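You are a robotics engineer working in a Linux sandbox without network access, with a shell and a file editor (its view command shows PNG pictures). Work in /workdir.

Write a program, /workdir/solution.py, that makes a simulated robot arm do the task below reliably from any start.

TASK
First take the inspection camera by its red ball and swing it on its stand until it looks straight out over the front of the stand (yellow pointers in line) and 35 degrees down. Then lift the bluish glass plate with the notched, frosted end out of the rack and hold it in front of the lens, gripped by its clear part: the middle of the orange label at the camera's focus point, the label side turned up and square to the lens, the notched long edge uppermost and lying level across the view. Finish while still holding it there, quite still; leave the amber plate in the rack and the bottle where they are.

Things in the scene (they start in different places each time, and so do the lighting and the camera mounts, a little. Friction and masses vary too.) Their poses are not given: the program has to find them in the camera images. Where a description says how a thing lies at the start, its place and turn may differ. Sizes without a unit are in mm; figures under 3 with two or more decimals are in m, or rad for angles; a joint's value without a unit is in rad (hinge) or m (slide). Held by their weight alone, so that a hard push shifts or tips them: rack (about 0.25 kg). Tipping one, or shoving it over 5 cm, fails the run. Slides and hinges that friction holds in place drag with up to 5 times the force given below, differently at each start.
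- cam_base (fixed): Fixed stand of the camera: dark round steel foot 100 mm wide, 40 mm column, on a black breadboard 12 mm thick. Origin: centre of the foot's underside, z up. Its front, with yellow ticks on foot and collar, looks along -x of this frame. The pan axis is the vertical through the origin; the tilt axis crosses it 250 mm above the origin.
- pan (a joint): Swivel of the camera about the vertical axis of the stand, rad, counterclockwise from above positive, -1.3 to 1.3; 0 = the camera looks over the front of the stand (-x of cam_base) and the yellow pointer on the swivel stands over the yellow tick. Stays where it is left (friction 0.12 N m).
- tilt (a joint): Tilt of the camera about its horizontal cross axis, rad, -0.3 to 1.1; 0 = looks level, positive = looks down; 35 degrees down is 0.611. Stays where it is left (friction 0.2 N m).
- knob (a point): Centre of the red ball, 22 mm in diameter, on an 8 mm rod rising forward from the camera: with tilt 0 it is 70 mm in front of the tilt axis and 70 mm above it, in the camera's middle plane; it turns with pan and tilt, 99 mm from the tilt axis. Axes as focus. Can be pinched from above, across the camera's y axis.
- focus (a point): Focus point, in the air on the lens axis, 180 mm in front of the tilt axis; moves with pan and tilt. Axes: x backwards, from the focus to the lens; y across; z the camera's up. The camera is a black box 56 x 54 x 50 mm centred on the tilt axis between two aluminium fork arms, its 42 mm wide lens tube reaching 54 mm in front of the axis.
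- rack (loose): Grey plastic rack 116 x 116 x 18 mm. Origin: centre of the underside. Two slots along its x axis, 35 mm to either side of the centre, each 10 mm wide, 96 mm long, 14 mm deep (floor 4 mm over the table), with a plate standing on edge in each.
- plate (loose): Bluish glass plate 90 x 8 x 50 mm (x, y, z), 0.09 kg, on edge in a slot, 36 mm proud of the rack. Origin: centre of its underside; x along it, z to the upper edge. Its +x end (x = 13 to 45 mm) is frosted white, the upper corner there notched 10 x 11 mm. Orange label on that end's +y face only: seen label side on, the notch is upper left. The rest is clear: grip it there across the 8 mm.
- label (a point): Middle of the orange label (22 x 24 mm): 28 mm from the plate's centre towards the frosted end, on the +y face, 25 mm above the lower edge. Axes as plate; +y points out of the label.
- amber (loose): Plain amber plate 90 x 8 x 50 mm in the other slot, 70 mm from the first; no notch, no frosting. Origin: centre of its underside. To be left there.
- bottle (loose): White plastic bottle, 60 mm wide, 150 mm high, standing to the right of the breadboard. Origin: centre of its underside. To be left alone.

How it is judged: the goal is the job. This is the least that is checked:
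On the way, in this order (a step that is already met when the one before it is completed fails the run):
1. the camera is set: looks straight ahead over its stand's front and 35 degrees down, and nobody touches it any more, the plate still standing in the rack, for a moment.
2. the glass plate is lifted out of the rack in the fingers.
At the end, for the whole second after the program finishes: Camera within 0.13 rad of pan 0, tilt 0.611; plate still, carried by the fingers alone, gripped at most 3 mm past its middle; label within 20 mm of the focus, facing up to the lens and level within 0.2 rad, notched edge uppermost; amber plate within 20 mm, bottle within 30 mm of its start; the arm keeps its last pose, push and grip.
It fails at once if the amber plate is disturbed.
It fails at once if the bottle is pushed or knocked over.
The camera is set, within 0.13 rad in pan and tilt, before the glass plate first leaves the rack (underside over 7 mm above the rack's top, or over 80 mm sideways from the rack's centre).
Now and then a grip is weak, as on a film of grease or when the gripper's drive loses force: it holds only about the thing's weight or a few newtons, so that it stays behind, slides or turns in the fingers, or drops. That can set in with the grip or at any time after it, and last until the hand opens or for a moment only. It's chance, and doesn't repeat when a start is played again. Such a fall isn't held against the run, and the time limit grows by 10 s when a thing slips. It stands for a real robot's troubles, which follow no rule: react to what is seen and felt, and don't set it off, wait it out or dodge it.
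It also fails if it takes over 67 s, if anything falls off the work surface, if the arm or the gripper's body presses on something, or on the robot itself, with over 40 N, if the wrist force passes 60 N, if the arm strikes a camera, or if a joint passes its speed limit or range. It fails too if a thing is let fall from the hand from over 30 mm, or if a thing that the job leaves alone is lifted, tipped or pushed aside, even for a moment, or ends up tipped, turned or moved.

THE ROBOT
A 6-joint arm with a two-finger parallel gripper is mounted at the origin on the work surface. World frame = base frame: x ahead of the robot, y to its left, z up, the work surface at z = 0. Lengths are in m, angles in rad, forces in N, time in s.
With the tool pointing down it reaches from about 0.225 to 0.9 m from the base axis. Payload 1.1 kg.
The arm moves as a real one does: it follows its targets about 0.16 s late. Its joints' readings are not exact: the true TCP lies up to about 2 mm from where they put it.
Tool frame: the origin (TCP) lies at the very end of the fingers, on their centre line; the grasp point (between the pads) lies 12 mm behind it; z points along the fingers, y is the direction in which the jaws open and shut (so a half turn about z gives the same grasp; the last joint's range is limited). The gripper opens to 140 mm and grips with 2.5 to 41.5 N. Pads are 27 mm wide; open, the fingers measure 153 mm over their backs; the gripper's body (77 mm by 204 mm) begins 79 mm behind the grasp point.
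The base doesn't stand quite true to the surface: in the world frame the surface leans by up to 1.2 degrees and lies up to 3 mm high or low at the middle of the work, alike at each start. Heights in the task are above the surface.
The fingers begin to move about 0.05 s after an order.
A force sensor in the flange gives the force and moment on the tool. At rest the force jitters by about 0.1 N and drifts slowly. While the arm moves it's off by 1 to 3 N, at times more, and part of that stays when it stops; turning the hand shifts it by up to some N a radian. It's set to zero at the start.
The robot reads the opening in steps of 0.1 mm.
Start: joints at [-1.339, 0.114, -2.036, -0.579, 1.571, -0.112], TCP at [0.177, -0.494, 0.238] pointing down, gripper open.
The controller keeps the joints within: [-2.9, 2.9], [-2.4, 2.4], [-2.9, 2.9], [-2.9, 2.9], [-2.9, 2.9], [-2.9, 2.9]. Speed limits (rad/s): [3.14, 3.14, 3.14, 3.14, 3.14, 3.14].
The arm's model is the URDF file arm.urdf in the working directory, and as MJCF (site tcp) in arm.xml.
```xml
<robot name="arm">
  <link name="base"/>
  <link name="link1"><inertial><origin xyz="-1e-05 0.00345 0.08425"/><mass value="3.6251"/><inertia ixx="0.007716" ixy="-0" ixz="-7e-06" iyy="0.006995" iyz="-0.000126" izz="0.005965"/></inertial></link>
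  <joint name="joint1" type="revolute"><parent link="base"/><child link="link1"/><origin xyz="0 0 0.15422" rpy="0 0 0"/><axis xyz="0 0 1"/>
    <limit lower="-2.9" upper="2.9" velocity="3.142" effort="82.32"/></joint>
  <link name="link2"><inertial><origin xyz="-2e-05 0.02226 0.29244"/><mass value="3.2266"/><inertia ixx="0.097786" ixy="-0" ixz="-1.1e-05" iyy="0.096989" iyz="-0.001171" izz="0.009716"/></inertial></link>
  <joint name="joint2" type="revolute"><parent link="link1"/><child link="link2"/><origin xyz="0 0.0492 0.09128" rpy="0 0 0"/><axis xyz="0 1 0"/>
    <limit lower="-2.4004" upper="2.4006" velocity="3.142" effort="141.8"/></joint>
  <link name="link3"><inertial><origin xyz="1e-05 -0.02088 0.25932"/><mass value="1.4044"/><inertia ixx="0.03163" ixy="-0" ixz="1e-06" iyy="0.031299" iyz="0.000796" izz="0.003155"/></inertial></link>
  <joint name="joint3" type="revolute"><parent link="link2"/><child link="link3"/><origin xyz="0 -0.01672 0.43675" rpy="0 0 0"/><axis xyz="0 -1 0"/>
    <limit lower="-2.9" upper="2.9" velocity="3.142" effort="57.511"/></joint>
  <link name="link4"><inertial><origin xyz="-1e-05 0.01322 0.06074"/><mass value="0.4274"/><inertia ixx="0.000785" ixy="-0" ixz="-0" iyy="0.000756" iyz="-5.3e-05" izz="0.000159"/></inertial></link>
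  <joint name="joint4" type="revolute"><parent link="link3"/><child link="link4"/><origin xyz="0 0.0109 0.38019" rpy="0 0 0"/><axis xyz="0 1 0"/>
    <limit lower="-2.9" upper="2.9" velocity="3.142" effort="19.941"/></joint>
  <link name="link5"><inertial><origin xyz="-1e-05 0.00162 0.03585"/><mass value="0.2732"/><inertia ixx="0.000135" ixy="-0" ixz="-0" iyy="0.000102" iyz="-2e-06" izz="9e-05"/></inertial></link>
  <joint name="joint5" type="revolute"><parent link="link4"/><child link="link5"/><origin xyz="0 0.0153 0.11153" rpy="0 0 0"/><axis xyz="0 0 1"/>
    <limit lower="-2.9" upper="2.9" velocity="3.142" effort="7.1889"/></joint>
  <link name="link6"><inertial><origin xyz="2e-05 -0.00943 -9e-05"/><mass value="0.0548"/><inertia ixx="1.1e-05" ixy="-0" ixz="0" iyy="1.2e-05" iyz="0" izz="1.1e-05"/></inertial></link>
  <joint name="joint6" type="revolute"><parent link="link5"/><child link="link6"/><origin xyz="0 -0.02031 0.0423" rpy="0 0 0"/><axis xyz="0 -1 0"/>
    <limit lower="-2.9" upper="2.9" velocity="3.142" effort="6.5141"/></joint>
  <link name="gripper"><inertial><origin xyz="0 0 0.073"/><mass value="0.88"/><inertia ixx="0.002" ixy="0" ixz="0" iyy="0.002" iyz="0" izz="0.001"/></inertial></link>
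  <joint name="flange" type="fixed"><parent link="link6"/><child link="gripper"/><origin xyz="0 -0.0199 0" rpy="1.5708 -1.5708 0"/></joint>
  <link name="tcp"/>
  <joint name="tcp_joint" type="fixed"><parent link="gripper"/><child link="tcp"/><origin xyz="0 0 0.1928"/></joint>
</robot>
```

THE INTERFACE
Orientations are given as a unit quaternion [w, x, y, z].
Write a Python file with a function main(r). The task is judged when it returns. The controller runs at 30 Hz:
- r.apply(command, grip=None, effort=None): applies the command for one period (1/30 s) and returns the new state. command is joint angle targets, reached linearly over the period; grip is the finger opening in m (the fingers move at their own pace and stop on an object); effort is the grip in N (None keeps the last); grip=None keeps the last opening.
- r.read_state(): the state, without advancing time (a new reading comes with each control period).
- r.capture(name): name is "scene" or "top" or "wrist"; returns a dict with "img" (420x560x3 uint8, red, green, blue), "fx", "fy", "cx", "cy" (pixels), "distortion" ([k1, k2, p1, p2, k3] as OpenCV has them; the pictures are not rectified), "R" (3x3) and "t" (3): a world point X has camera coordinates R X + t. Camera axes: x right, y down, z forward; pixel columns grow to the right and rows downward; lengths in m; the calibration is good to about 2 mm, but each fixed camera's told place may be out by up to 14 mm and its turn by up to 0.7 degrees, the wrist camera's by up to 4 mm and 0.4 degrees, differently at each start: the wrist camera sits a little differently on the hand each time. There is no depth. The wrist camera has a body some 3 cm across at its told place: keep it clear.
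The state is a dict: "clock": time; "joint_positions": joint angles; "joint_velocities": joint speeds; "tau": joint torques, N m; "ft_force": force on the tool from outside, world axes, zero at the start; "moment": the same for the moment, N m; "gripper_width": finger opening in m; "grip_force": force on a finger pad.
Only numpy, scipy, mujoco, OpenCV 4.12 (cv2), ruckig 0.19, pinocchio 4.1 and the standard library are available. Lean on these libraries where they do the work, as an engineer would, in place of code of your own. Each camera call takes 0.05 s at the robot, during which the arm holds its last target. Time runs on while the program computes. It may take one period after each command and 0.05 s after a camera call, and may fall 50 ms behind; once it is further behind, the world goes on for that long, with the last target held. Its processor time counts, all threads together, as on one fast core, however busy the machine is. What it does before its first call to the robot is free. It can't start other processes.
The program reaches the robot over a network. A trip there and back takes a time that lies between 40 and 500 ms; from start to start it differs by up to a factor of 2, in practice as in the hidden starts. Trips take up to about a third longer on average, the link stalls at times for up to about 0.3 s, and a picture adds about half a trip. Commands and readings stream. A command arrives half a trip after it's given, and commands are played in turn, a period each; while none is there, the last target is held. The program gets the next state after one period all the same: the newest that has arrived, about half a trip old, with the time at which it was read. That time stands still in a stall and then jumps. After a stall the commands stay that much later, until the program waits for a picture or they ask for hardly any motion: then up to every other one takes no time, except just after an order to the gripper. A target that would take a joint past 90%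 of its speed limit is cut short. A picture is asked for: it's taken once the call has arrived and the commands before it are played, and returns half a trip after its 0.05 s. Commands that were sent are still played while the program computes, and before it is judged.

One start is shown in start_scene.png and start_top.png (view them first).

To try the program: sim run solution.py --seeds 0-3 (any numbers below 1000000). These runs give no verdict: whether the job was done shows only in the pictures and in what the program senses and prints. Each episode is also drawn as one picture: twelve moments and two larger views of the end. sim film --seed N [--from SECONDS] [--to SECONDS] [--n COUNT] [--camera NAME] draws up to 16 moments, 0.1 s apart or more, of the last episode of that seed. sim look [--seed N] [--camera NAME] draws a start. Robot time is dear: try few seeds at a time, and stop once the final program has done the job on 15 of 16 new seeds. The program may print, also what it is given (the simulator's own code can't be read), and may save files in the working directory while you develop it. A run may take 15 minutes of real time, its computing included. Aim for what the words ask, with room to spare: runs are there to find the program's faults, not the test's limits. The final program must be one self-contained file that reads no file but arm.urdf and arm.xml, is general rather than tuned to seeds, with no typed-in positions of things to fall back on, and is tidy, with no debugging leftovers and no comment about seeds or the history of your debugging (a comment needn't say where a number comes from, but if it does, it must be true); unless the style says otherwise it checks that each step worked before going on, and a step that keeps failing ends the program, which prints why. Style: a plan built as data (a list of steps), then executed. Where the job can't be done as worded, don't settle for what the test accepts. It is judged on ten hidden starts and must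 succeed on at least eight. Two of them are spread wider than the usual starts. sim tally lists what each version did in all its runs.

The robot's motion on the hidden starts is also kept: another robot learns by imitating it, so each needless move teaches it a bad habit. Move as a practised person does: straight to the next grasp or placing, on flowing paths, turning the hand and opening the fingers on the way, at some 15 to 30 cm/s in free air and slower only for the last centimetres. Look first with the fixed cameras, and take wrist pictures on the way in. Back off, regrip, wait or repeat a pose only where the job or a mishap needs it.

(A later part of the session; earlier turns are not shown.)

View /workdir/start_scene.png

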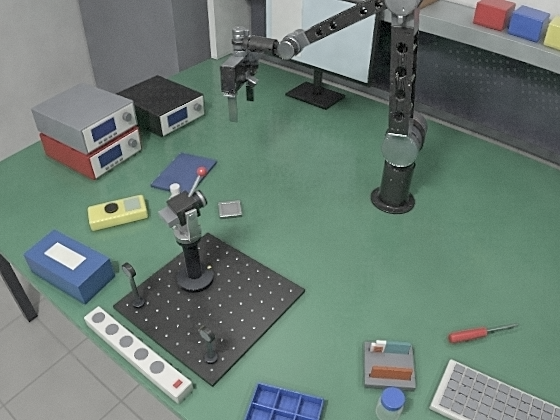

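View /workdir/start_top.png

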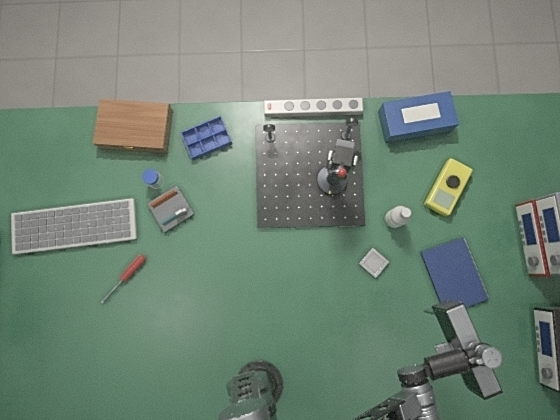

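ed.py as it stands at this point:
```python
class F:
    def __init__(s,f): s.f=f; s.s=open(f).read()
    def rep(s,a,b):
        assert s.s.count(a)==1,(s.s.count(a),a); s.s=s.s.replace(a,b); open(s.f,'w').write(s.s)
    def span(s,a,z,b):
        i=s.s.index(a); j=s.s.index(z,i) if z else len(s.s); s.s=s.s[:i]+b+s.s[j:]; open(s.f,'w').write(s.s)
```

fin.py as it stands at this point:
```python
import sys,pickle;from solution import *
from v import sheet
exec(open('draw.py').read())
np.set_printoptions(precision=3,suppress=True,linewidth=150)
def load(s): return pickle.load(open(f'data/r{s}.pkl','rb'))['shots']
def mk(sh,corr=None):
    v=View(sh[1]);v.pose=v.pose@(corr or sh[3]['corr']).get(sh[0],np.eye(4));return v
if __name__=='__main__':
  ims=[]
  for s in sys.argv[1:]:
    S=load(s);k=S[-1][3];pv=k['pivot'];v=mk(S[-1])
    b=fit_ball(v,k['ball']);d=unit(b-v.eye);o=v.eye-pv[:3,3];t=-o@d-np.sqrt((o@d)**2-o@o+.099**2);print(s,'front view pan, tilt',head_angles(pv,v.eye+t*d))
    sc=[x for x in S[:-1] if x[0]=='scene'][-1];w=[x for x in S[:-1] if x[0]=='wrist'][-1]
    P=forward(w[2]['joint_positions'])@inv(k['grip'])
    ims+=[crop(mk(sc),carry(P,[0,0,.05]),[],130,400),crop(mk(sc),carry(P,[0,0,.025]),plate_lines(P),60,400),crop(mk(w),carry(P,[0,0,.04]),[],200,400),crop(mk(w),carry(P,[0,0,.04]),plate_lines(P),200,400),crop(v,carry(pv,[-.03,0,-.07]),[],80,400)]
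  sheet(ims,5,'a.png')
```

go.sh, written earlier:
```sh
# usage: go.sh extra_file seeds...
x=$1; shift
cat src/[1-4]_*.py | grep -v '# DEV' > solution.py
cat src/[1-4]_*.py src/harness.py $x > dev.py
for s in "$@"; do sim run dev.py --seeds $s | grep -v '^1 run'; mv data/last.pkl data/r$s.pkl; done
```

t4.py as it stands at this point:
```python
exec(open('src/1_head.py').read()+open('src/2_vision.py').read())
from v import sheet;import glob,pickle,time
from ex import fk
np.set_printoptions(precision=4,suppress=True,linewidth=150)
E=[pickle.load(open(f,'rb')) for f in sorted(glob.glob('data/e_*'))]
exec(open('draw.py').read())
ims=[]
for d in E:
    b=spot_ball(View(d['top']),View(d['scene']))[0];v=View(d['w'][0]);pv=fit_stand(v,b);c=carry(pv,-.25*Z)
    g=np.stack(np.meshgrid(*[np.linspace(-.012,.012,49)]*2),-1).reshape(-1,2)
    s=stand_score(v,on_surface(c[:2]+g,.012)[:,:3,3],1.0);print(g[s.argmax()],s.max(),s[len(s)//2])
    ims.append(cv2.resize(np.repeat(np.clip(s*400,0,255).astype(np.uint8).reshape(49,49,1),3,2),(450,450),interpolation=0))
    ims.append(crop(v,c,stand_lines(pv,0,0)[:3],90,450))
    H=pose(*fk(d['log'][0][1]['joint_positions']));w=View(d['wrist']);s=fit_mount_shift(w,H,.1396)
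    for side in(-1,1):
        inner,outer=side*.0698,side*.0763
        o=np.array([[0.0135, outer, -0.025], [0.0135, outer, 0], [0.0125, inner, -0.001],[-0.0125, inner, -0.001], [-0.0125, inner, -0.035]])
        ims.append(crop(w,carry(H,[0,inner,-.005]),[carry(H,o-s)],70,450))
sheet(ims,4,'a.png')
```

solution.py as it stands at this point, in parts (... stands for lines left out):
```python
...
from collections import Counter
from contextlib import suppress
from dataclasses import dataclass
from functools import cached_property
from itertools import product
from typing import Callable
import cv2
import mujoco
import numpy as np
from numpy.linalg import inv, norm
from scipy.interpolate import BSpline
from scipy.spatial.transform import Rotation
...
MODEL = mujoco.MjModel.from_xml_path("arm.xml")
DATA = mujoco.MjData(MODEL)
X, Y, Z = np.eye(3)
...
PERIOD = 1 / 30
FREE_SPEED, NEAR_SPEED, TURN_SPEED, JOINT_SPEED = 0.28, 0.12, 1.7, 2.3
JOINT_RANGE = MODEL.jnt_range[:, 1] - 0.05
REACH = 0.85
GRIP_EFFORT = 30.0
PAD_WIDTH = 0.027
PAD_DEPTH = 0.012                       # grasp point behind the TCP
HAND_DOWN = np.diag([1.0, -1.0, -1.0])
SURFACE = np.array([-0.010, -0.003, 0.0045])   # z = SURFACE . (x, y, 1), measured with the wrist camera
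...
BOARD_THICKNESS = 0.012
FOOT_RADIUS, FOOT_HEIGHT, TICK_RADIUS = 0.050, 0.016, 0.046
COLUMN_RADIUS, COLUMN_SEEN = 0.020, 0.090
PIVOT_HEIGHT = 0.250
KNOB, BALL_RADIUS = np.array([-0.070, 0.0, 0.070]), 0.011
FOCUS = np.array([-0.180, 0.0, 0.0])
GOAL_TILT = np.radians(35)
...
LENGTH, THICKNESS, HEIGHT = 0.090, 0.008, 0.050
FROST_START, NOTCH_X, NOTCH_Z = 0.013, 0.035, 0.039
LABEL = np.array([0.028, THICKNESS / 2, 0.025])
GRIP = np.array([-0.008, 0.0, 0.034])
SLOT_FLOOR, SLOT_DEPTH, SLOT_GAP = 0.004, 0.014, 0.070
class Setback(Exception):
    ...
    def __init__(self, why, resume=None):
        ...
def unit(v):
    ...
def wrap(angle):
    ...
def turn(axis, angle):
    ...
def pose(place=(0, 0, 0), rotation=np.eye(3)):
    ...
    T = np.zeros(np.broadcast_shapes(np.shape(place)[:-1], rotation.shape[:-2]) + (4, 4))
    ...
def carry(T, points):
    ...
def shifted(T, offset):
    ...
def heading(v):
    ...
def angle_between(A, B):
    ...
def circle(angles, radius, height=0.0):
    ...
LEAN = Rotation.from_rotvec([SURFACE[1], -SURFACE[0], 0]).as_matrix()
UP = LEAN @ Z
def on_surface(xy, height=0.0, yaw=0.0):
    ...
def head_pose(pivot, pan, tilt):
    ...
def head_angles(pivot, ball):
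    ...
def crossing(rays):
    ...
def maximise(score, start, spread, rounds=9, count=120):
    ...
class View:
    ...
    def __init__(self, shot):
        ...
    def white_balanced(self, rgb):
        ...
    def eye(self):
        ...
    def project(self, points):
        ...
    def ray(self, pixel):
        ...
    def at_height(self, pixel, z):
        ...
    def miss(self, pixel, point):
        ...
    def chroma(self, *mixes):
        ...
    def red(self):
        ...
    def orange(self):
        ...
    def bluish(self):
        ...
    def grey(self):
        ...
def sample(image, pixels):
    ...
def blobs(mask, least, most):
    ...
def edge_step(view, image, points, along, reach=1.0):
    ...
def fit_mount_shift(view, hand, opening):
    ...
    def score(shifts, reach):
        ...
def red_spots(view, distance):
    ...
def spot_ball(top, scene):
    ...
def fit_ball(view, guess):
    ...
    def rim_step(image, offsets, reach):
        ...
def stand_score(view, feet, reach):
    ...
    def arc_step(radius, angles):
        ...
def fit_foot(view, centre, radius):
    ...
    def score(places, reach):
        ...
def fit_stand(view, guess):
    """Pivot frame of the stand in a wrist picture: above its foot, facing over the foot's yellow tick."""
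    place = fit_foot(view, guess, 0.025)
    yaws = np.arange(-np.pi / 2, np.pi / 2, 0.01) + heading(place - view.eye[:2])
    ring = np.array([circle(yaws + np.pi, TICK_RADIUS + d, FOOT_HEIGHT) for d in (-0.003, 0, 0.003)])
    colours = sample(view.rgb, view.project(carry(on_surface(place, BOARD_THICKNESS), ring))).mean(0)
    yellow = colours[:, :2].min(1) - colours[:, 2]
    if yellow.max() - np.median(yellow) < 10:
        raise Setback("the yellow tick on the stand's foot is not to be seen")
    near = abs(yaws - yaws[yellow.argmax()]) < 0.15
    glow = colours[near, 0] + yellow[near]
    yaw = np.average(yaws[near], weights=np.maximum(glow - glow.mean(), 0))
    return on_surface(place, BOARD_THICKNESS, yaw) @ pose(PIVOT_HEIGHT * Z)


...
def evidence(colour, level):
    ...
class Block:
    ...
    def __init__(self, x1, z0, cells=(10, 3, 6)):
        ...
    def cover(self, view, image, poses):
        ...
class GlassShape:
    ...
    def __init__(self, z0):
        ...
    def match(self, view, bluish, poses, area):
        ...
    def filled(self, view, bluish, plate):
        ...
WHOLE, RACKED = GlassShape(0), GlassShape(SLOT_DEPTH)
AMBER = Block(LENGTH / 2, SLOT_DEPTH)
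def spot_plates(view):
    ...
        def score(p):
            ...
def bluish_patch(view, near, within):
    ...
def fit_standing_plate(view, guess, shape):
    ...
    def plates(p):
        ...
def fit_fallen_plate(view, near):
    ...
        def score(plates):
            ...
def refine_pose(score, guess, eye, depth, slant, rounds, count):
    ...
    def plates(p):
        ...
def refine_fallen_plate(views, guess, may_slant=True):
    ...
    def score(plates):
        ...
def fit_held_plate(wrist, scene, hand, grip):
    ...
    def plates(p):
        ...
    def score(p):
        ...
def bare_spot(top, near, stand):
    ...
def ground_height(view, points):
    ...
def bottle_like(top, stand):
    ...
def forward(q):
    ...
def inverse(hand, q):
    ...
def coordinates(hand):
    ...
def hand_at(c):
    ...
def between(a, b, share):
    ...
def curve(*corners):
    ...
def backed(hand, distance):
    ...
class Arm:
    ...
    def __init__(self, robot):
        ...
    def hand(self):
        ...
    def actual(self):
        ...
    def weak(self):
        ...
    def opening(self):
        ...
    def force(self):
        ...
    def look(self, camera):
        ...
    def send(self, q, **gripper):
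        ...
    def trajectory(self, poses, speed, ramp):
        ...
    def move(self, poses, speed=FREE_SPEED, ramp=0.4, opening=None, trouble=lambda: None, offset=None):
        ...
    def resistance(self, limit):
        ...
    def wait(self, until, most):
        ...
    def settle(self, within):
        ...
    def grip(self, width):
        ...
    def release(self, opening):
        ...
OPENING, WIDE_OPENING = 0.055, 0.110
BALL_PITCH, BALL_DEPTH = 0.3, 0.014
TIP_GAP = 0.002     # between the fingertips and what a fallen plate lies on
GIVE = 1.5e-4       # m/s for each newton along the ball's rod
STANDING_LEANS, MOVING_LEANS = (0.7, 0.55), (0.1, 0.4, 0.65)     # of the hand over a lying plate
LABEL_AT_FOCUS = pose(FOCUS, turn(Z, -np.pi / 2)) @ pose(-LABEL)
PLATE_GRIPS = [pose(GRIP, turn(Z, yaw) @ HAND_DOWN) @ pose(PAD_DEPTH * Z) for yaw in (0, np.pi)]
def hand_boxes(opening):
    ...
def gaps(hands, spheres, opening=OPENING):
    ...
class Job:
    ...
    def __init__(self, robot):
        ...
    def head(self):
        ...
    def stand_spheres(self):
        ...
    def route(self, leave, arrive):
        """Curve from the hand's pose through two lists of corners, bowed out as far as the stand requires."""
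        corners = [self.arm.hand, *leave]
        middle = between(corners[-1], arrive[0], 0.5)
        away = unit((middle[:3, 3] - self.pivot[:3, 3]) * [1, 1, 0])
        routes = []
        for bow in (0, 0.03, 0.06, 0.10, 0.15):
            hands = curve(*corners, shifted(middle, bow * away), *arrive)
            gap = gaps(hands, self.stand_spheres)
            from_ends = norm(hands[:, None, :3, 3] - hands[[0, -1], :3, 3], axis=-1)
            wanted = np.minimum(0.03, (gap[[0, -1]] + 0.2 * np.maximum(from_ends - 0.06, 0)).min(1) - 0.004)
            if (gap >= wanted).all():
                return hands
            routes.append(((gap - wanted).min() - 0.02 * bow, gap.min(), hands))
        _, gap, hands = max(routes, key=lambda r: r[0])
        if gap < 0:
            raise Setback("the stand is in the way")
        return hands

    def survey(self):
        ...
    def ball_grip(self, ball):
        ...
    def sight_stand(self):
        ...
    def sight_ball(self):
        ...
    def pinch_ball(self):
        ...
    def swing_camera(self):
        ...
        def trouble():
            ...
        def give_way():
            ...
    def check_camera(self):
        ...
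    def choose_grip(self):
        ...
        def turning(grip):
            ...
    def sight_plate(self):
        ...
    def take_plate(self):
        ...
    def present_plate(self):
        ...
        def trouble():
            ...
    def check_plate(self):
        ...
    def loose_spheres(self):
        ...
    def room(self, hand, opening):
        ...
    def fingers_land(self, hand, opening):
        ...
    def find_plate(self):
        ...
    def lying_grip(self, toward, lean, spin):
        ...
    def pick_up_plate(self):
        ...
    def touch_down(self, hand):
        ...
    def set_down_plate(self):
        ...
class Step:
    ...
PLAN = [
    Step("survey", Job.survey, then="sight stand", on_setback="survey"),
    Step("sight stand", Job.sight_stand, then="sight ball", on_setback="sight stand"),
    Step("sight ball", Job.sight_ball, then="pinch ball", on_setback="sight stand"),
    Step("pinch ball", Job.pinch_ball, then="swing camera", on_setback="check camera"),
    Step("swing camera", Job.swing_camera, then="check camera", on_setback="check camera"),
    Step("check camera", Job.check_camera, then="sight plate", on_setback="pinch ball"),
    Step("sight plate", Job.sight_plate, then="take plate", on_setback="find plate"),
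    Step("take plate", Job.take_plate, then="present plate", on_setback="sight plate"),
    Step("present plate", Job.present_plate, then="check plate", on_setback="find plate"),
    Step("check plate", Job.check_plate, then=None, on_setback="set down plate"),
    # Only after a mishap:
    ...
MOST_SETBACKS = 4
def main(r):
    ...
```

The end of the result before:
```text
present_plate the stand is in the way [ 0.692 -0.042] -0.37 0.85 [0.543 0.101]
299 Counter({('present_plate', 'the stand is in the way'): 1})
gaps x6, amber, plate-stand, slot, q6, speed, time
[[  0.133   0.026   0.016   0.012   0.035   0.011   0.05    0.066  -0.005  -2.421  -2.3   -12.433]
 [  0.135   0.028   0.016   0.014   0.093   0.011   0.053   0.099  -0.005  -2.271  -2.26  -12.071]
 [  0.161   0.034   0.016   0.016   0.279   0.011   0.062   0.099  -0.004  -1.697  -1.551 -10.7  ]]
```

```bash
cd /workdir; python - <<'E'
from ed import F
f=F('src/4_job.py')
f.rep('away = unit((middle[:3, 3] - self.pivot[:3, 3]) * [1, 1, 0])','away = unit(unit((middle[:3, 3] - self.pivot[:3, 3]) * [1, 1, 0]) - self.pivot[:3, 0])')
E
cat > h3.py <<'E'
AFTER=False
def HOOK(s,q,grip,effort):
    j=JOBS[0]
    if j.grip is not None and not hasattr(s,'t') and .006<j.arm.opening<.01 and forward(q)[2,3]>.0275: s.t=0; print('INJECT stays behind')
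    if hasattr(s,'t'):
        s.t+=1
        if s.t==1: return .0095,effort
        if s.t==17: return 0.,effort
    return grip,effort
Arm.weak=property(lambda a: not 0<getattr(a.robot,'t',0)<22 and a.state['grip_force']<15)
E
bash go.sh h3.py 14; python kin.py; sed -n '/^# -* the job/,$p' solution.py; python -m pyflakes solution.py; awk 'length>120' solution.py; wc -l solution.py
```

```text
seed 14: ran (18.31 s, 0.2 s of it while the program computed)
  peaks (forces smoothed over 0.04 s; joint_speed as a share of its limit): {'wrist_N': 15.99, 'joint_speed': 0.44}
  printed:
    survey 0.0; sight stand 0.5;   foot guess err [0.0231 0.0073] [0.8437]
    sight ball 2.7;   miss 0.0006 excess 0.0026 angles [ 0.4898 -0.1421] yaw -0.28
    pinch ball 3.9; swing camera 5.0;   short [-0.0162  0.0282] [-2.6989 -3.3353  6.0608]
    check camera 6.8;   wrist [0.0188 0.5932] scene [0.0251 0.5431]
    sight plate 7.1;   bow 0 gap 0.0149
    take plate 9.3; present plate 10.7;   bow 0 gap 0.0106
    INJECT stays behind
    present plate: the plate slipped out
    find plate 11.7; take plate 12.2; present plate 14.2;   bow 0 gap 0.0106
    check plate 16.4;   pads [-0.0088 -0.0003  0.0342] off 0.0007 askew 0.005
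    Done: the label is seen 1 mm from the focus, 0.01 rad from square.
seed 14 drawn, picture: /workdir/pics/film_36_14.png
present_plate the stand is in the way [ 0.692 -0.042] -0.37 0.85 [0.543 0.101]
299 Counter({('present_plate', 'the stand is in the way'): 1})
gaps x6, amber, plate-stand, slot, q6, speed, time
[[  0.133   0.026   0.016   0.012   0.035   0.011   0.05    0.066  -0.005  -2.421  -2.3   -12.433]
 [  0.135   0.028   0.016   0.014   0.093   0.011   0.053   0.099  -0.005  -2.271  -2.26  -12.071]
 [  0.161   0.034   0.016   0.016   0.279   0.011   0.062   0.099  -0.004  -1.697  -1.551 -10.7  ]]
# ---------------------------------------------------------------- the job

OPENING, WIDE_OPENING = 0.055, 0.110
BALL_PITCH, BALL_DEPTH = 0.3, 0.014
TIP_GAP = 0.002     # between the fingertips and what a fallen plate lies on
GIVE = 1.5e-4       # m/s for each newton along the ball's rod
STANDING_LEANS, MOVING_LEANS = (0.7, 0.55), (0.1, 0.4, 0.65)     # of the hand over a lying plate
LABEL_AT_FOCUS = pose(FOCUS, turn(Z, -np.pi / 2)) @ pose(-LABEL)
PLATE_GRIPS = [pose(GRIP, turn(Z, yaw) @ HAND_DOWN) @ pose(PAD_DEPTH * Z) for yaw in (0, np.pi)]


def hand_boxes(opening):
    """Centres and half sizes of the gripper's body, the wrist camera, the wrist and the fingers."""
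    return np.swapaxes([[[0, 0, -0.135], [0.039, 0.102, 0.044]],
                        [[0.065, 0.013, -0.172], [0.040, 0.020, 0.020]],
                        [[0, 0, -0.215], [0.035, 0.035, 0.045]],
                        [[0, opening / 2 + 0.004, -0.045], [0.014, 0.004, 0.045]],
                        [[0, -opening / 2 - 0.004, -0.045], [0.014, 0.004, 0.045]]], 0, 1)


def gaps(hands, spheres, opening=OPENING):
    """Least distance from the hand to some spheres (x, y, z, radius), for each of its poses."""
    centres, halves = hand_boxes(opening)
    outside = abs(carry(inv(hands), spheres[:, :3])[:, :, None] - centres) - halves
    return (norm(np.maximum(outside, 0), axis=-1).min(2) - spheres[:, 3]).min(1)


class Job:
    """What is known of the scene, and the actions that the plan is made of."""

    def __init__(self, robot):
        self.arm = Arm(robot)
        self.top = None             # the first top picture
        self.scene_ball = None      # the first scene picture and the ball's pixel in it
        self.foot = None            # rough place of the stand
        self.pivot = None           # the inspection camera's frame at pan 0, tilt 0
        self.ball = None
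        self.ball_ray = None        # line of sight to the ball from the first viewpoint
        self.rack = None            # midway between the two slots
        self.amber = None
        self.plate = None           # where the glass plate last rested
        self.shape = RACKED         # how much of it shows there
        self.plate_views = []       # wrist pictures of it where it has fallen
        self.grip = None            # the hand's pose in the plate's frame
        self.corrected = False      # whether a slip in this grip has been made up for already

    @property
    def head(self):
        return head_pose(self.pivot, *head_angles(self.pivot, self.ball))

    @property
    def stand_spheres(self):
        centres = np.vstack([carry(self.head, [KNOB, [0, 0, 0], [-0.04, 0, 0], [0.04, 0, 0]]),
                             carry(self.pivot, np.outer([-0.05, -0.09, -0.13, -0.17, -0.21], Z))])
        return np.c_[centres, [BALL_RADIUS, 0.050, 0.027, 0.033, 0.045, 0.038, 0.025, 0.025, 0.025]]

    def route(self, leave, arrive):
        """Curve from the hand's pose through two lists of corners, bowed out as far as the stand requires."""
        corners = [self.arm.hand, *leave]
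        middle = between(corners[-1], arrive[0], 0.5)
        away = unit(unit((middle[:3, 3] - self.pivot[:3, 3]) * [1, 1, 0]) - self.pivot[:3, 0])
        routes = []
        for bow in (0, 0.03, 0.06, 0.10, 0.15):
            hands = curve(*corners, shifted(middle, bow * away), *arrive)
            gap = gaps(hands, self.stand_spheres)
            from_ends = norm(hands[:, None, :3, 3] - hands[[0, -1], :3, 3], axis=-1)
            wanted = np.minimum(0.03, (gap[[0, -1]] + 0.2 * np.maximum(from_ends - 0.06, 0)).min(1) - 0.004)
            if (gap >= wanted).all():
                return hands
            routes.append(((gap - wanted).min() - 0.02 * bow, gap.min(), hands))
        _, gap, hands = max(routes, key=lambda r: r[0])
        if gap < 0:
            raise Setback("the stand is in the way")
        return hands

    def survey(self):
        arm = self.arm
        arm.corrections.clear()
        self.top, scene, wrist = (arm.look(camera) for camera in ("top", "scene", "wrist"))
        shift = arm.hand[:3, :3] @ fit_mount_shift(wrist, arm.hand, arm.opening)
        arm.corrections["wrist"] = pose(shift @ wrist.pose[:3, :3])
        self.ball, pixel = spot_ball(self.top, scene)
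        self.scene_ball = scene, pixel
        self.foot = fit_foot(scene, self.ball, 0.13)
        try:
            self.plate, self.amber = spot_plates(self.top)
        except Setback:
            self.plate, self.amber = spot_plates(scene)
        self.rack = (self.plate + self.amber) / 2

    # -- aiming the inspection camera

    def ball_grip(self, ball):
        pan, _ = head_angles(self.pivot, ball)
        rotation = self.pivot[:3, :3] @ turn(Z, pan) @ turn(Y, -BALL_PITCH) @ HAND_DOWN
        return pose(ball, rotation) @ pose(BALL_DEPTH * Z)

    def sight_stand(self):
        arm = self.arm
        facing = on_surface(self.foot, BOARD_THICKNESS + PIVOT_HEIGHT, heading(self.foot) / 2)
        sideways = 0.5 * carry(inv(facing), self.ball)[1] - 0.03
        viewpoint = facing @ pose([-0.24, sideways, 0.075], turn(Y, -0.58) @ HAND_DOWN)
        if norm(viewpoint[:3, 3] - arm.hand[:3, 3]) < 0.01:
            viewpoint = shifted(viewpoint, [-0.02, 0.05, 0])    # a second try needs another angle
        arm.move(curve(arm.hand, viewpoint), opening=OPENING)
        view = arm.look("wrist")
        self.ball = fit_ball(view, self.ball)
        self.ball_ray = view.eye, unit(self.ball - view.eye)
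        # The scene camera misplaces the foot by about as much as it does the ball.
        scene, pixel = self.scene_ball
        foot = on_surface(self.foot, BOARD_THICKNESS)[:3, 3]
        guess = scene.at_height(scene.project(foot + scene.miss(pixel, self.ball)), foot[2])
        self.pivot = fit_stand(view, guess)

    def sight_ball(self):
        arm = self.arm
        above = backed(self.ball_grip(self.ball), 0.05)
        arm.move(curve(arm.hand, shifted(between(arm.hand, above, 0.65), 0.02 * Z), above))
        view = arm.look("wrist")
        self.ball, miss = crossing([self.ball_ray, (view.eye, unit(fit_ball(view, self.ball) - view.eye))])
        rod = self.ball - self.pivot[:3, 3]
        excess = norm(rod) - norm(KNOB)
        if miss > 0.005 or abs(excess) > 0.009:
            raise Setback("the ball and the stand do not fit together")
        self.pivot = shifted(self.pivot, 0.7 * excess * unit(rod))
        self.ball = self.ball - 0.3 * excess * unit(rod)
        scene, pixel = self.scene_ball
        arm.corrections["scene"] = pose(scene.miss(pixel, self.ball) @ scene.pose[:3, :3])

    def pinch_ball(self):
        arm = self.arm
        grip = self.ball_grip(self.ball)
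        between_fingers = abs(carry(inv(arm.hand), self.ball)[1]) < 0.011
        corners = [] if between_fingers else [backed(arm.hand, 0.05), backed(grip, 0.06)]
        arm.move(curve(arm.hand, *corners, grip), NEAR_SPEED, 0.25, trouble=arm.resistance(15))
        arm.settle(0.012)
        arm.grip(2 * BALL_RADIUS)

    def swing_camera(self):
        """Lead the ball along its arc, giving way along the rod, and make up for what the arm has yielded."""
        arm = self.arm
        pivot, unloaded, resistance = self.pivot, arm.force, arm.resistance(38)
        aim = goal = np.array([0, GOAL_TILT])
        start = head_angles(pivot, self.ball)

        def trouble():
            return (arm.weak or arm.opening < 1.6 * BALL_RADIUS) and "the grip on the ball failed" or resistance()

        def give_way():
            rod = unit(carry(arm.actual, -BALL_DEPTH * Z) - pivot[:3, 3])
            push = (arm.force - unloaded) @ rod
            self.pivot = shifted(self.pivot, GIVE * PERIOD * (push - np.clip(push, -3, 3)) * rod)
            return self.pivot[:3, 3] - pivot[:3, 3]

        for _ in range(3):
            balls = carry(head_pose(pivot, *np.linspace(start, aim, 25).T), KNOB)
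            hands = np.array([self.ball_grip(ball) for ball in balls])
            arm.move(hands, 0.08, 0.3, trouble=trouble, offset=give_way)
            arm.settle(0)
            pivot, self.ball = self.pivot, carry(arm.actual, -BALL_DEPTH * Z)
            short = goal - head_angles(pivot, self.ball)
            if abs(short).max() < 0.03:
                break
            start, aim = aim, aim + short

    def check_camera(self):
        """Let go, and see where the ball is while the fingers open."""
        arm = self.arm
        arm.send(arm.q, grip=OPENING)
        wrist, scene = arm.look("wrist"), arm.look("scene")
        seen = fit_ball(wrist, carry(arm.actual, -BALL_DEPTH * Z))
        for pixel in red_spots(scene, norm(seen - scene.eye)):
            point, miss = crossing([(wrist.eye, unit(seen - wrist.eye)), scene.ray(pixel)])
            if miss < 0.004 and norm(point - seen) < 0.015:
                seen = (point + seen) / 2
        if norm(seen - self.ball) > 0.004:
            self.ball = seen
        arm.wait(lambda: arm.opening > OPENING - 0.015, 0.6)
        pan, tilt = head_angles(self.pivot, self.ball)
        if max(abs(pan), abs(tilt - GOAL_TILT)) > 0.06:
            raise Setback(f"the camera stands at pan {pan:.2f}, tilt {tilt:.2f}")

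    # -- showing it the glass plate

    def choose_grip(self):
        """Of the two ways round to take the plate, the one with less turning of the hand."""
        def turning(grip):
            take, show = self.plate @ grip, self.head @ LABEL_AT_FOCUS @ grip
            yaws = [coordinates(hand)[5] for hand in (self.arm.hand, take, show)]
            return abs(yaws[1] - heading(take[:3, 3])) > 2.55, abs(np.diff(yaws)).sum()
        return min(PLATE_GRIPS, key=turning)

    def sight_plate(self):
        arm = self.arm
        if arm.opening < OPENING - 0.015:
            arm.release(OPENING)
        self.grip = self.choose_grip()
        above = backed(self.plate @ self.grip, 0.075)
        if norm(above[:2, 3] - arm.hand[:2, 3]) < 0.05 and angle_between(above, arm.hand) < 0.3:
            arm.move(curve(arm.hand, above))
        else:
            leave = [backed(arm.hand, 0.015), backed(arm.hand, 0.07)]
            leave[1][2, 3] = max(leave[1][2, 3], above[2, 3])
            descent = min(0.05, leave[1][2, 3] - above[2, 3])
            arm.move(self.route(leave, [backed(above, descent), above]))
        rough, self.plate = self.plate, fit_standing_plate(arm.look("wrist"), self.plate, self.shape)
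        if self.shape is RACKED:
            self.rack, self.amber = (shifted(T, (self.plate - rough)[:3, 3]) for T in (self.rack, self.amber))

    def take_plate(self):
        arm = self.arm
        self.grip = min(PLATE_GRIPS, key=lambda grip: angle_between(self.plate @ grip, arm.hand))
        grip = self.plate @ self.grip
        if norm(grip[:3, 3] - arm.hand[:3, 3]) > 0.001:
            arm.move(curve(arm.hand, backed(grip, 0.055), backed(grip, 0.025), grip), NEAR_SPEED, 0.25,
                     OPENING, arm.resistance(12))
            arm.settle(0.008)
        arm.grip(THICKNESS)
        self.corrected = False

    def present_plate(self):
        arm = self.arm
        taken = arm.hand
        show = self.head @ LABEL_AT_FOCUS @ self.grip
        before = shifted(show, self.pivot[:3, :3] @ [-0.03, 0.04, 0])
        lift = lambda: norm(arm.hand[:3, 3] - taken[:3, 3])

        def trouble():
            return (arm.opening < THICKNESS / 2 and "the plate slipped out"
                    or arm.weak and lift() < 0.015 and "the grip went weak")

        try:
            arm.move(self.route([backed(taken, 0.005), backed(taken, 0.11)], [before, show]), 0.24, 0.5,
                     trouble=trouble)
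        except Setback as setback:
            if lift() < 0.03:
                arm.move(curve(arm.hand, taken), NEAR_SPEED, 0.2)
                arm.settle(0.002)
                arm.release(OPENING)
                setback.resume = "take plate" if self.shape is RACKED else "sight plate"
            raise
        arm.settle(0.0015)

    def check_plate(self):
        """See the label at the focus; make up for a small slip, and give up a grip that is not sound."""
        arm = self.arm
        scene, wrist = arm.look("scene"), arm.look("wrist")
        if arm.opening > THICKNESS / 2:
            self.grip = fit_held_plate(wrist, scene, arm.actual, self.grip)
            arm.send(arm.q)
        if arm.opening < THICKNESS / 2:
            raise Setback("the plate slipped out", "find plate")
        pads = carry(self.grip, -PAD_DEPTH * Z)
        held, wanted = arm.actual @ inv(self.grip), self.head @ LABEL_AT_FOCUS
        off, askew = norm(carry(held, LABEL) - carry(wanted, LABEL)), angle_between(held, wanted)
        if arm.weak or pads[0] > -0.001 or pads[2] > HEIGHT - 0.002:
            raise Setback("the grip is no longer sound")
        if off < 0.007 and askew < 0.07:
            print(f"Done: the label is seen {1000 * off:.0f} mm from the focus, {askew:.2f} rad from square.")
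            return
        if self.corrected or askew > 0.5:
            raise Setback("the plate slips in the fingers")
        self.corrected = True
        arm.move(self.route([], [wanted @ self.grip]), NEAR_SPEED)
        arm.settle(0.0015)
        raise Setback("the plate had shifted in the fingers", "check plate")

    # -- mending a slip or a fall

    @cached_property
    def loose_spheres(self):
        """The rack, the amber plate and the bottle as spheres to keep clear of."""
        rack = carry(self.rack, list(product(*[np.linspace(-0.05, 0.05, 5)] * 2, [0])))
        amber = carry(self.amber, list(product([-0.04, -0.013, 0.013, 0.04], [0], [0.04])))
        bottles = [foot + z * Z for foot in bottle_like(self.top, self.pivot[:3, 3]) for z in (0.03, 0.07, 0.12)]
        return np.array([(*point, radius) for points, radius in ((rack, 0.016), (amber, 0.02), (bottles, 0.035))
                         for point in points])

    def room(self, hand, opening):
        """Clearance of a low pose of the hand and of the way in to it; negative if it can't be taken."""
        q = self.arm.q
        try:
            for share in (0.2, 0.4, 0.6, 0.8, 1.0):
                q = inverse(between(self.arm.hand, hand, share), q)
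        except Setback:
            return -1.0
        forearm = DATA.body("link4").xpos[2] - 0.05
        corners = [centre + half * signs for centre, half in list(zip(*hand_boxes(opening)))[:-2]
                   for signs in product([-1, 1], repeat=3)]
        spheres = np.vstack([self.stand_spheres, self.loose_spheres])
        return min(forearm, carry(hand, corners)[:, 2].min() - BOARD_THICKNESS,
                   gaps(np.array([hand, backed(hand, 0.05)]), spheres, opening).min())

    def fingers_land(self, hand, opening):
        """Whether both fingertips get down to this pose without meeting the breadboard."""
        for view, side in product(self.plate_views, (-1, 1)):
            inner, outer = side * opening / 2, side * (opening / 2 + 0.011)
            around = carry(hand, list(product([-0.018, 0, 0.018], [inner, outer], [0, -0.012])))
            around[:, 2] = BOARD_THICKNESS
            tip = carry(hand, [[-PAD_WIDTH / 2, inner, 0], [PAD_WIDTH / 2, inner, 0]])
            if ground_height(view, around).max() > tip[:, 2].min() + 0.005:
                return False
        return True

    def find_plate(self):
        """Look for the plate where it last stood, or else around the place where it was lost."""
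        arm = self.arm
        lost = on_surface(arm.actual[:2, 3], THICKNESS)[:3, 3]
        if arm.opening < OPENING - 0.015 or not arm.weak:
            arm.release(max(OPENING, arm.opening + 0.02))
        if norm(lost[:2] - self.plate[:2, 3]) < 0.05 and self.plate[2, 2] > 0.9 and arm.hand[2, 3] > 0.07:
            with suppress(Setback):
                plate = fit_standing_plate(arm.look("wrist"), self.plate, self.shape)
                if norm(plate[:3, 3] - self.plate[:3, 3]) < 0.008:
                    self.plate = plate
                    return "take plate"
        for camera in ("scene", "top"):
            with suppress(Setback):
                lost, _ = bluish_patch(arm.look(camera), lost, 0.3)
                break
        facing = pose(lost, turn(Z, heading(lost)))
        viewpoints = [facing @ pose([-back, 0, 0.11], turn(Y, -3 * back) @ HAND_DOWN) for back in (0.03, 0.08, 0.13)]
        viewpoint = max(viewpoints, key=lambda hand: min(0.025, self.room(hand, WIDE_OPENING)))
        rise = max(viewpoint[2, 3] - arm.hand[2, 3], 0)
        arm.move(self.route([backed(arm.hand, rise / 2)], [viewpoint]))
        arm.release(WIDE_OPENING)
        self.plate_views = [arm.look("wrist")]
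        self.plate = refine_fallen_plate(self.plate_views, fit_fallen_plate(self.plate_views[0], lost))
        if self.plate[2, 2] > 0.9:
            racked = norm(self.plate[:2, 3] - self.rack[:2, 3]) < 0.05
            self.shape = RACKED if racked else WHOLE
            self.plate = pose(self.plate[:3, 3], LEAN @ turn(Z, heading(self.plate[:, 0])))
            return "sight plate"

    def lying_grip(self, toward, lean, spin):
        """Grip across the lying plate, the hand leaning `toward` one of its sides, and the plate's width there."""
        face = np.sign(self.plate[2, 1]) * Y
        fingers = -np.cos(lean) * face - np.sin(lean) * toward
        across = np.sin(lean) * face - np.cos(lean) * toward
        lowest_corner = HEIGHT / 2 * Z + 0.008 * toward - (THICKNESS / 2 - TIP_GAP) * face
        rotation = np.c_[across, np.cross(fingers, across), fingers] @ turn(Z, spin)
        return pose(lowest_corner + PAD_WIDTH / 2 * across, rotation), LENGTH if toward[2] else HEIGHT

    def pick_up_plate(self):
        """Take the lying plate so that it can be stood up or, if there is no room for that, moved."""
        arm = self.arm
        ways = [*product(STANDING_LEANS, [Z]), *product(MOVING_LEANS, [-Z, X, -X, Z])]
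        for (lean, toward), spin in product(ways, (0, np.pi)):
            self.grip, width = self.lying_grip(toward, lean, spin)
            hand, opening = self.plate @ self.grip, width + 0.02
            if self.fingers_land(hand, opening) and self.room(hand, opening) > 0.008:
                break
        else:
            raise Setback("there is no room for the hand where the plate lies")
        above = backed(hand, 0.05)
        leave = [backed(arm.hand, 0.06)] if arm.hand[2, 3] < 0.05 else []
        arm.move(self.route(leave, [shifted(above, 0.03 * Z), above]), opening=opening)
        arm.settle(0.003)
        self.plate = refine_fallen_plate([*self.plate_views, arm.look("wrist")], self.plate, bool(self.plate_views))
        hand = self.plate @ self.grip
        tips = carry(hand, np.array(list(product([-1, 1], [-1, 1], [0]))) * [PAD_WIDTH / 2, opening / 2 + 0.007, 0])
        hand = shifted(hand, max((on_surface(tips[:, :2], TIP_GAP)[:, 2, 3] - tips[:, 2]).max(), 0) * Z)
        arm.move(curve(arm.hand, shifted(hand, 0.011 * Z)), NEAR_SPEED, 0.3)
        self.touch_down(hand)
        arm.grip(width)

    def touch_down(self, hand):
        """Lower the hand slowly to a pose, or until it meets something."""
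        arm = self.arm
        try:
            arm.move(curve(arm.hand, hand), 0.01, 0.1, trouble=arm.resistance(5))
        except Setback:
            arm.move(curve(arm.hand, arm.actual), NEAR_SPEED, 0.1)
        arm.settle(0.001)

    def set_down_plate(self):
        """Put the plate on bare surface to grip it anew: on its lower edge if the grip allows, else lying."""
        arm = self.arm
        width = arm.opening
        opening = max(OPENING, width + 0.02)
        held = arm.hand @ inv(self.grip)
        spot = bare_spot(self.top, arm.hand[:3, 3] * [1, 1, 0], self.pivot[:3, 3])
        yaws = heading(held[:, 0]) + np.array(sorted(np.arange(-3, 3.1, 0.5), key=abs))
        # A lying plate is put with its length towards the robot, so that the hand can lean sideways to stand it up.
        radial = np.array(sorted(heading(spot) + np.array([0, np.pi]), key=lambda yaw: abs(wrap(yaw - yaws[0]))))
        lying = pose(THICKNESS / 2 * Z, turn(X, np.copysign(np.pi / 2, held[2, 1]))) @ pose(-HEIGHT / 2 * Z)
        next_grip, _ = self.lying_grip(Z, STANDING_LEANS[0], 0)
        rests = [*on_surface(spot, 0.0, yaws), *sorted(
            on_surface(spot, 0.0, radial) @ lying, key=lambda rest: self.room(rest @ next_grip, WIDE_OPENING) < 0.01)]
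        plate = next((rest for rest in rests
                      if (rest @ self.grip)[2, 2] < -0.3 and self.room(rest @ self.grip, opening) > 0.008), None)
        if plate is None:
            raise Setback("there is no room to set the plate down", "set down plate")
        place = plate @ self.grip
        raised = backed(arm.hand, np.clip(0.09 - arm.hand[2, 3], 0, 0.07))
        arm.move(self.route([raised], [shifted(place, 0.08 * Z), shifted(place, 0.008 * Z)]), 0.2, 0.5,
                 trouble=lambda: arm.opening < width - 0.004 and "the plate slipped out")
        self.touch_down(place)
        arm.release(opening)
        self.plate, self.shape, self.plate_views = plate, WHOLE, []
        if plate[2, 2] < 0.9:
            return "pick up plate"


# ---------------------------------------------------------------- the plan

@dataclass(frozen=True)
class Step:
    name: str
    action: Callable    # raises a Setback if it did not work; may return the name of a step to skip to
    then: str | None
    on_setback: str


PLAN = [
    Step("survey", Job.survey, then="sight stand", on_setback="survey"),
    Step("sight stand", Job.sight_stand, then="sight ball", on_setback="sight stand"),
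    Step("sight ball", Job.sight_ball, then="pinch ball", on_setback="sight stand"),
    Step("pinch ball", Job.pinch_ball, then="swing camera", on_setback="check camera"),
    Step("swing camera", Job.swing_camera, then="check camera", on_setback="check camera"),
    Step("check camera", Job.check_camera, then="sight plate", on_setback="pinch ball"),
    Step("sight plate", Job.sight_plate, then="take plate", on_setback="find plate"),
    Step("take plate", Job.take_plate, then="present plate", on_setback="sight plate"),
    Step("present plate", Job.present_plate, then="check plate", on_setback="find plate"),
    Step("check plate", Job.check_plate, then=None, on_setback="set down plate"),
    # Only after a mishap:
    Step("find plate", Job.find_plate, then="pick up plate", on_setback="find plate"),
    Step("pick up plate", Job.pick_up_plate, then="set down plate", on_setback="find plate"),
    Step("set down plate", Job.set_down_plate, then="sight plate", on_setback="find plate"),
]
MOST_SETBACKS = 4


def main(r):
    job = Job(r)
    steps = {step.name: step for step in PLAN}
    setbacks = Counter()
    step = PLAN[0]
    while step:
        try:
            following = step.action(job) or step.then
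        except Setback as setback:
            print(f"{step.name}: {setback}")
            setbacks[step.name] += 1
            if setbacks[step.name] == MOST_SETBACKS:
                print(f"Giving up: '{step.name}' failed {MOST_SETBACKS} times.")
                return
            following = setback.resume or step.on_setback
        step = steps.get(following)
1190 solution.py
```

```bash
cd /workdir; python - <<'E'
from ed import F
F('src/2_vision.py').rep('fit_foot(view, guess, 0.025)','fit_foot(view, guess, 0.045)')
f=F('src/4_job.py')
f.rep('(0, 0.03, 0.06, 0.10, 0.15)','(0, 0.03, 0.06, 0.10, 0.15, 0.22)')
f.rep('''        aim = goal = np.array([0, GOAL_TILT])
        start = head_angles(pivot, self.ball)
''','''        start, goal = head_angles(pivot, self.ball), np.array([0, GOAL_TILT])
        aim = goal + np.clip(goal - start, -SWING_LEAD, SWING_LEAD)
''')
f.rep('abs(short).max() < 0.03','abs(short).max() < 0.025')
f.rep('GIVE = ',"SWING_LEAD = 0.02   # aim this far past the goal, as the arm yields to the hinges' drag\nGIVE = ")
f.rep('off < 0.007 and askew < 0.07','off < 0.006 and askew < 0.05')
f.rep('''        lift = lambda: norm(arm.hand[:3, 3] - taken[:3, 3])
''','''
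        def lift():
            return norm(arm.hand[:3, 3] - taken[:3, 3])
''')
f.rep('''            print(f"Done: the label is seen {1000 * off:.0f} mm from the focus, {askew:.2f} rad from square.")
''','''            pan, tilt = head_angles(self.pivot, self.ball)
            print(f"Done: camera at pan {pan:.3f}, tilt {tilt:.3f}; label {1000 * off:.0f} mm from the focus "
                  f"and {askew:.2f} rad from square; plate gripped {-1000 * pads[0]:.0f} mm short of its middle.")
''')
for n,d in dict(survey='Find the ball, the stand and the plates with the fixed cameras, and true up the wrist camera.',
 sight_stand="On the way to the ball, take a wrist picture of the stand's front.",
 sight_ball='Go on to just above the ball, and fix its place from the two wrist pictures.',
 sight_plate='Go to just above the plate, and fix its pose from a wrist picture.',
 present_plate='Lift the plate straight out and carry it to the focus; put it back if the grip fails at once.').items():
    f.rep(f'    def {n}(self):\n',f'    def {n}(self):\n        """{d}"""\n')
E
cat src/[1-4]_*.py | grep -v '# DEV' > solution.py; wc -l src/*; python kin.py | head -3
python - <<'E'
from fin import *
for s in (2,3,7,8,4,9,10,12,13,14):
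    S=load(s);v=mk(S[3]);c=carry(S[4][3]['pivot'],-.25*Z)[:2];g=np.mgrid[-.065:.065:.003,-.065:.065:.003].reshape(2,-1).T;g=g[norm(g,axis=1)<.065]
    sc=stand_score(v,on_surface(g+c,.012)[:,:3,3],2.);print(s,sc.max().round(2),sc[norm(g,axis=1)>.015].max().round(2),end=' | ')
E
sim run solution.py --seeds 100-107
```

```text
  146 src/1_head.py
  439 src/2_vision.py
  156 src/3_arm.py
  470 src/4_job.py
   28 src/harness.py
 1239 total
present_plate the stand is in the way [ 0.692 -0.042] -0.37 0.85 [0.543 0.101]
299 Counter({('present_plate', 'the stand is in the way'): 1})
gaps x6, amber, plate-stand, slot, q6, speed, time
2 0.83 0.4 | 3 0.88 0.44 | 7 0.85 0.44 | 8 0.54 0.26 | 4 0.73 0.34 | 9 0.63 0.34 | 10 0.73 0.26 | 12 0.65 0.34 | 13 0.76 0.32 | 14 0.88 0.44 | seed 100: ran (16.66 s, 0.16 s of it while the program computed)
  peaks (forces smoothed over 0.04 s; joint_speed as a share of its limit): {'wrist_N': 15.89, 'joint_speed': 0.55}
  printed:
    Done: camera at pan 0.001, tilt 0.613; label 1 mm from the focus and 0.00 rad from square; plate gripped 9 mm short of its middle.
seed 101: ran (16.22 s, 0.18 s of it while the program computed)
  peaks (forces smoothed over 0.04 s; joint_speed as a share of its limit): {'wrist_N': 16.99, 'joint_speed': 0.44}
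  printed:
    Done: camera at pan -0.001, tilt 0.613; label 0 mm from the focus and 0.01 rad from square; plate gripped 8 mm short of its middle.
seed 102: ran (15.89 s, 0.17 s of it while the program computed)
  peaks (forces smoothed over 0.04 s; joint_speed as a share of its limit): {'wrist_N': 14.1, 'joint_speed': 0.45}
  printed:
    Done: camera at pan 0.001, tilt 0.618; label 0 mm from the focus and 0.01 rad from square; plate gripped 8 mm short of its middle.
seed 103: ran (17.18 s, 0.17 s of it while the program computed)
  peaks (forces smoothed over 0.04 s; joint_speed as a share of its limit): {'wrist_N': 25.78, 'joint_speed': 0.38}
  printed:
    Done: camera at pan -0.003, tilt 0.611; label 2 mm from the focus and 0.00 rad from square; plate gripped 8 mm short of its middle.
seed 104: ran (15.91 s, 0.17 s of it while the program computed)
  peaks (forces smoothed over 0.04 s; joint_speed as a share of its limit): {'wrist_N': 23.09, 'joint_speed': 0.62}
  printed:
    Done: camera at pan 0.004, tilt 0.610; label 1 mm from the focus and 0.00 rad from square; plate gripped 8 mm short of its middle.
seed 105: ran (15.39 s, 0.14 s of it while the program computed)
  peaks (forces smoothed over 0.04 s; joint_speed as a share of its limit): {'wrist_N': 13.26, 'joint_speed': 0.64}
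  printed:
    Done: camera at pan -0.000, tilt 0.613; label 2 mm from the focus and 0.01 rad from square; plate gripped 7 mm short of its middle.
seed 106: ran (16.36 s, 0.19 s of it while the program computed)
  peaks (forces smoothed over 0.04 s; joint_speed as a share of its limit): {'wrist_N': 18.75, 'joint_speed': 0.54}
  printed:
    Done: camera at pan -0.001, tilt 0.619; label 1 mm from the focus and 0.00 rad from square; plate gripped 8 mm short of its middle.
seed 107: ran (14.62 s, 0.15 s of it while the program computed)
  peaks (forces smoothed over 0.04 s; joint_speed as a share of its limit): {'wrist_N': 21.61, 'joint_speed': 0.43}
  printed:
    Done: camera at pan 0.008, tilt 0.605; label 1 mm from the focus and 0.00 rad from square; plate gripped 8 mm short of its middle.
seed 100 drawn, picture: /workdir/pics/film_44_100.png
seed 101 drawn, picture: /workdir/pics/film_44_101.png
seed 102 drawn, picture: /workdir/pics/film_44_102.png
seed 103 drawn, picture: /workdir/pics/film_44_103.png
seed 104 drawn, picture: /workdir/pics/film_44_104.png
seed 105 drawn, picture: /workdir/pics/film_44_105.png
seed 106 drawn, picture: /workdir/pics/film_44_106.png
seed 107 drawn, picture: /workdir/pics/film_44_107.png
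8 run
```

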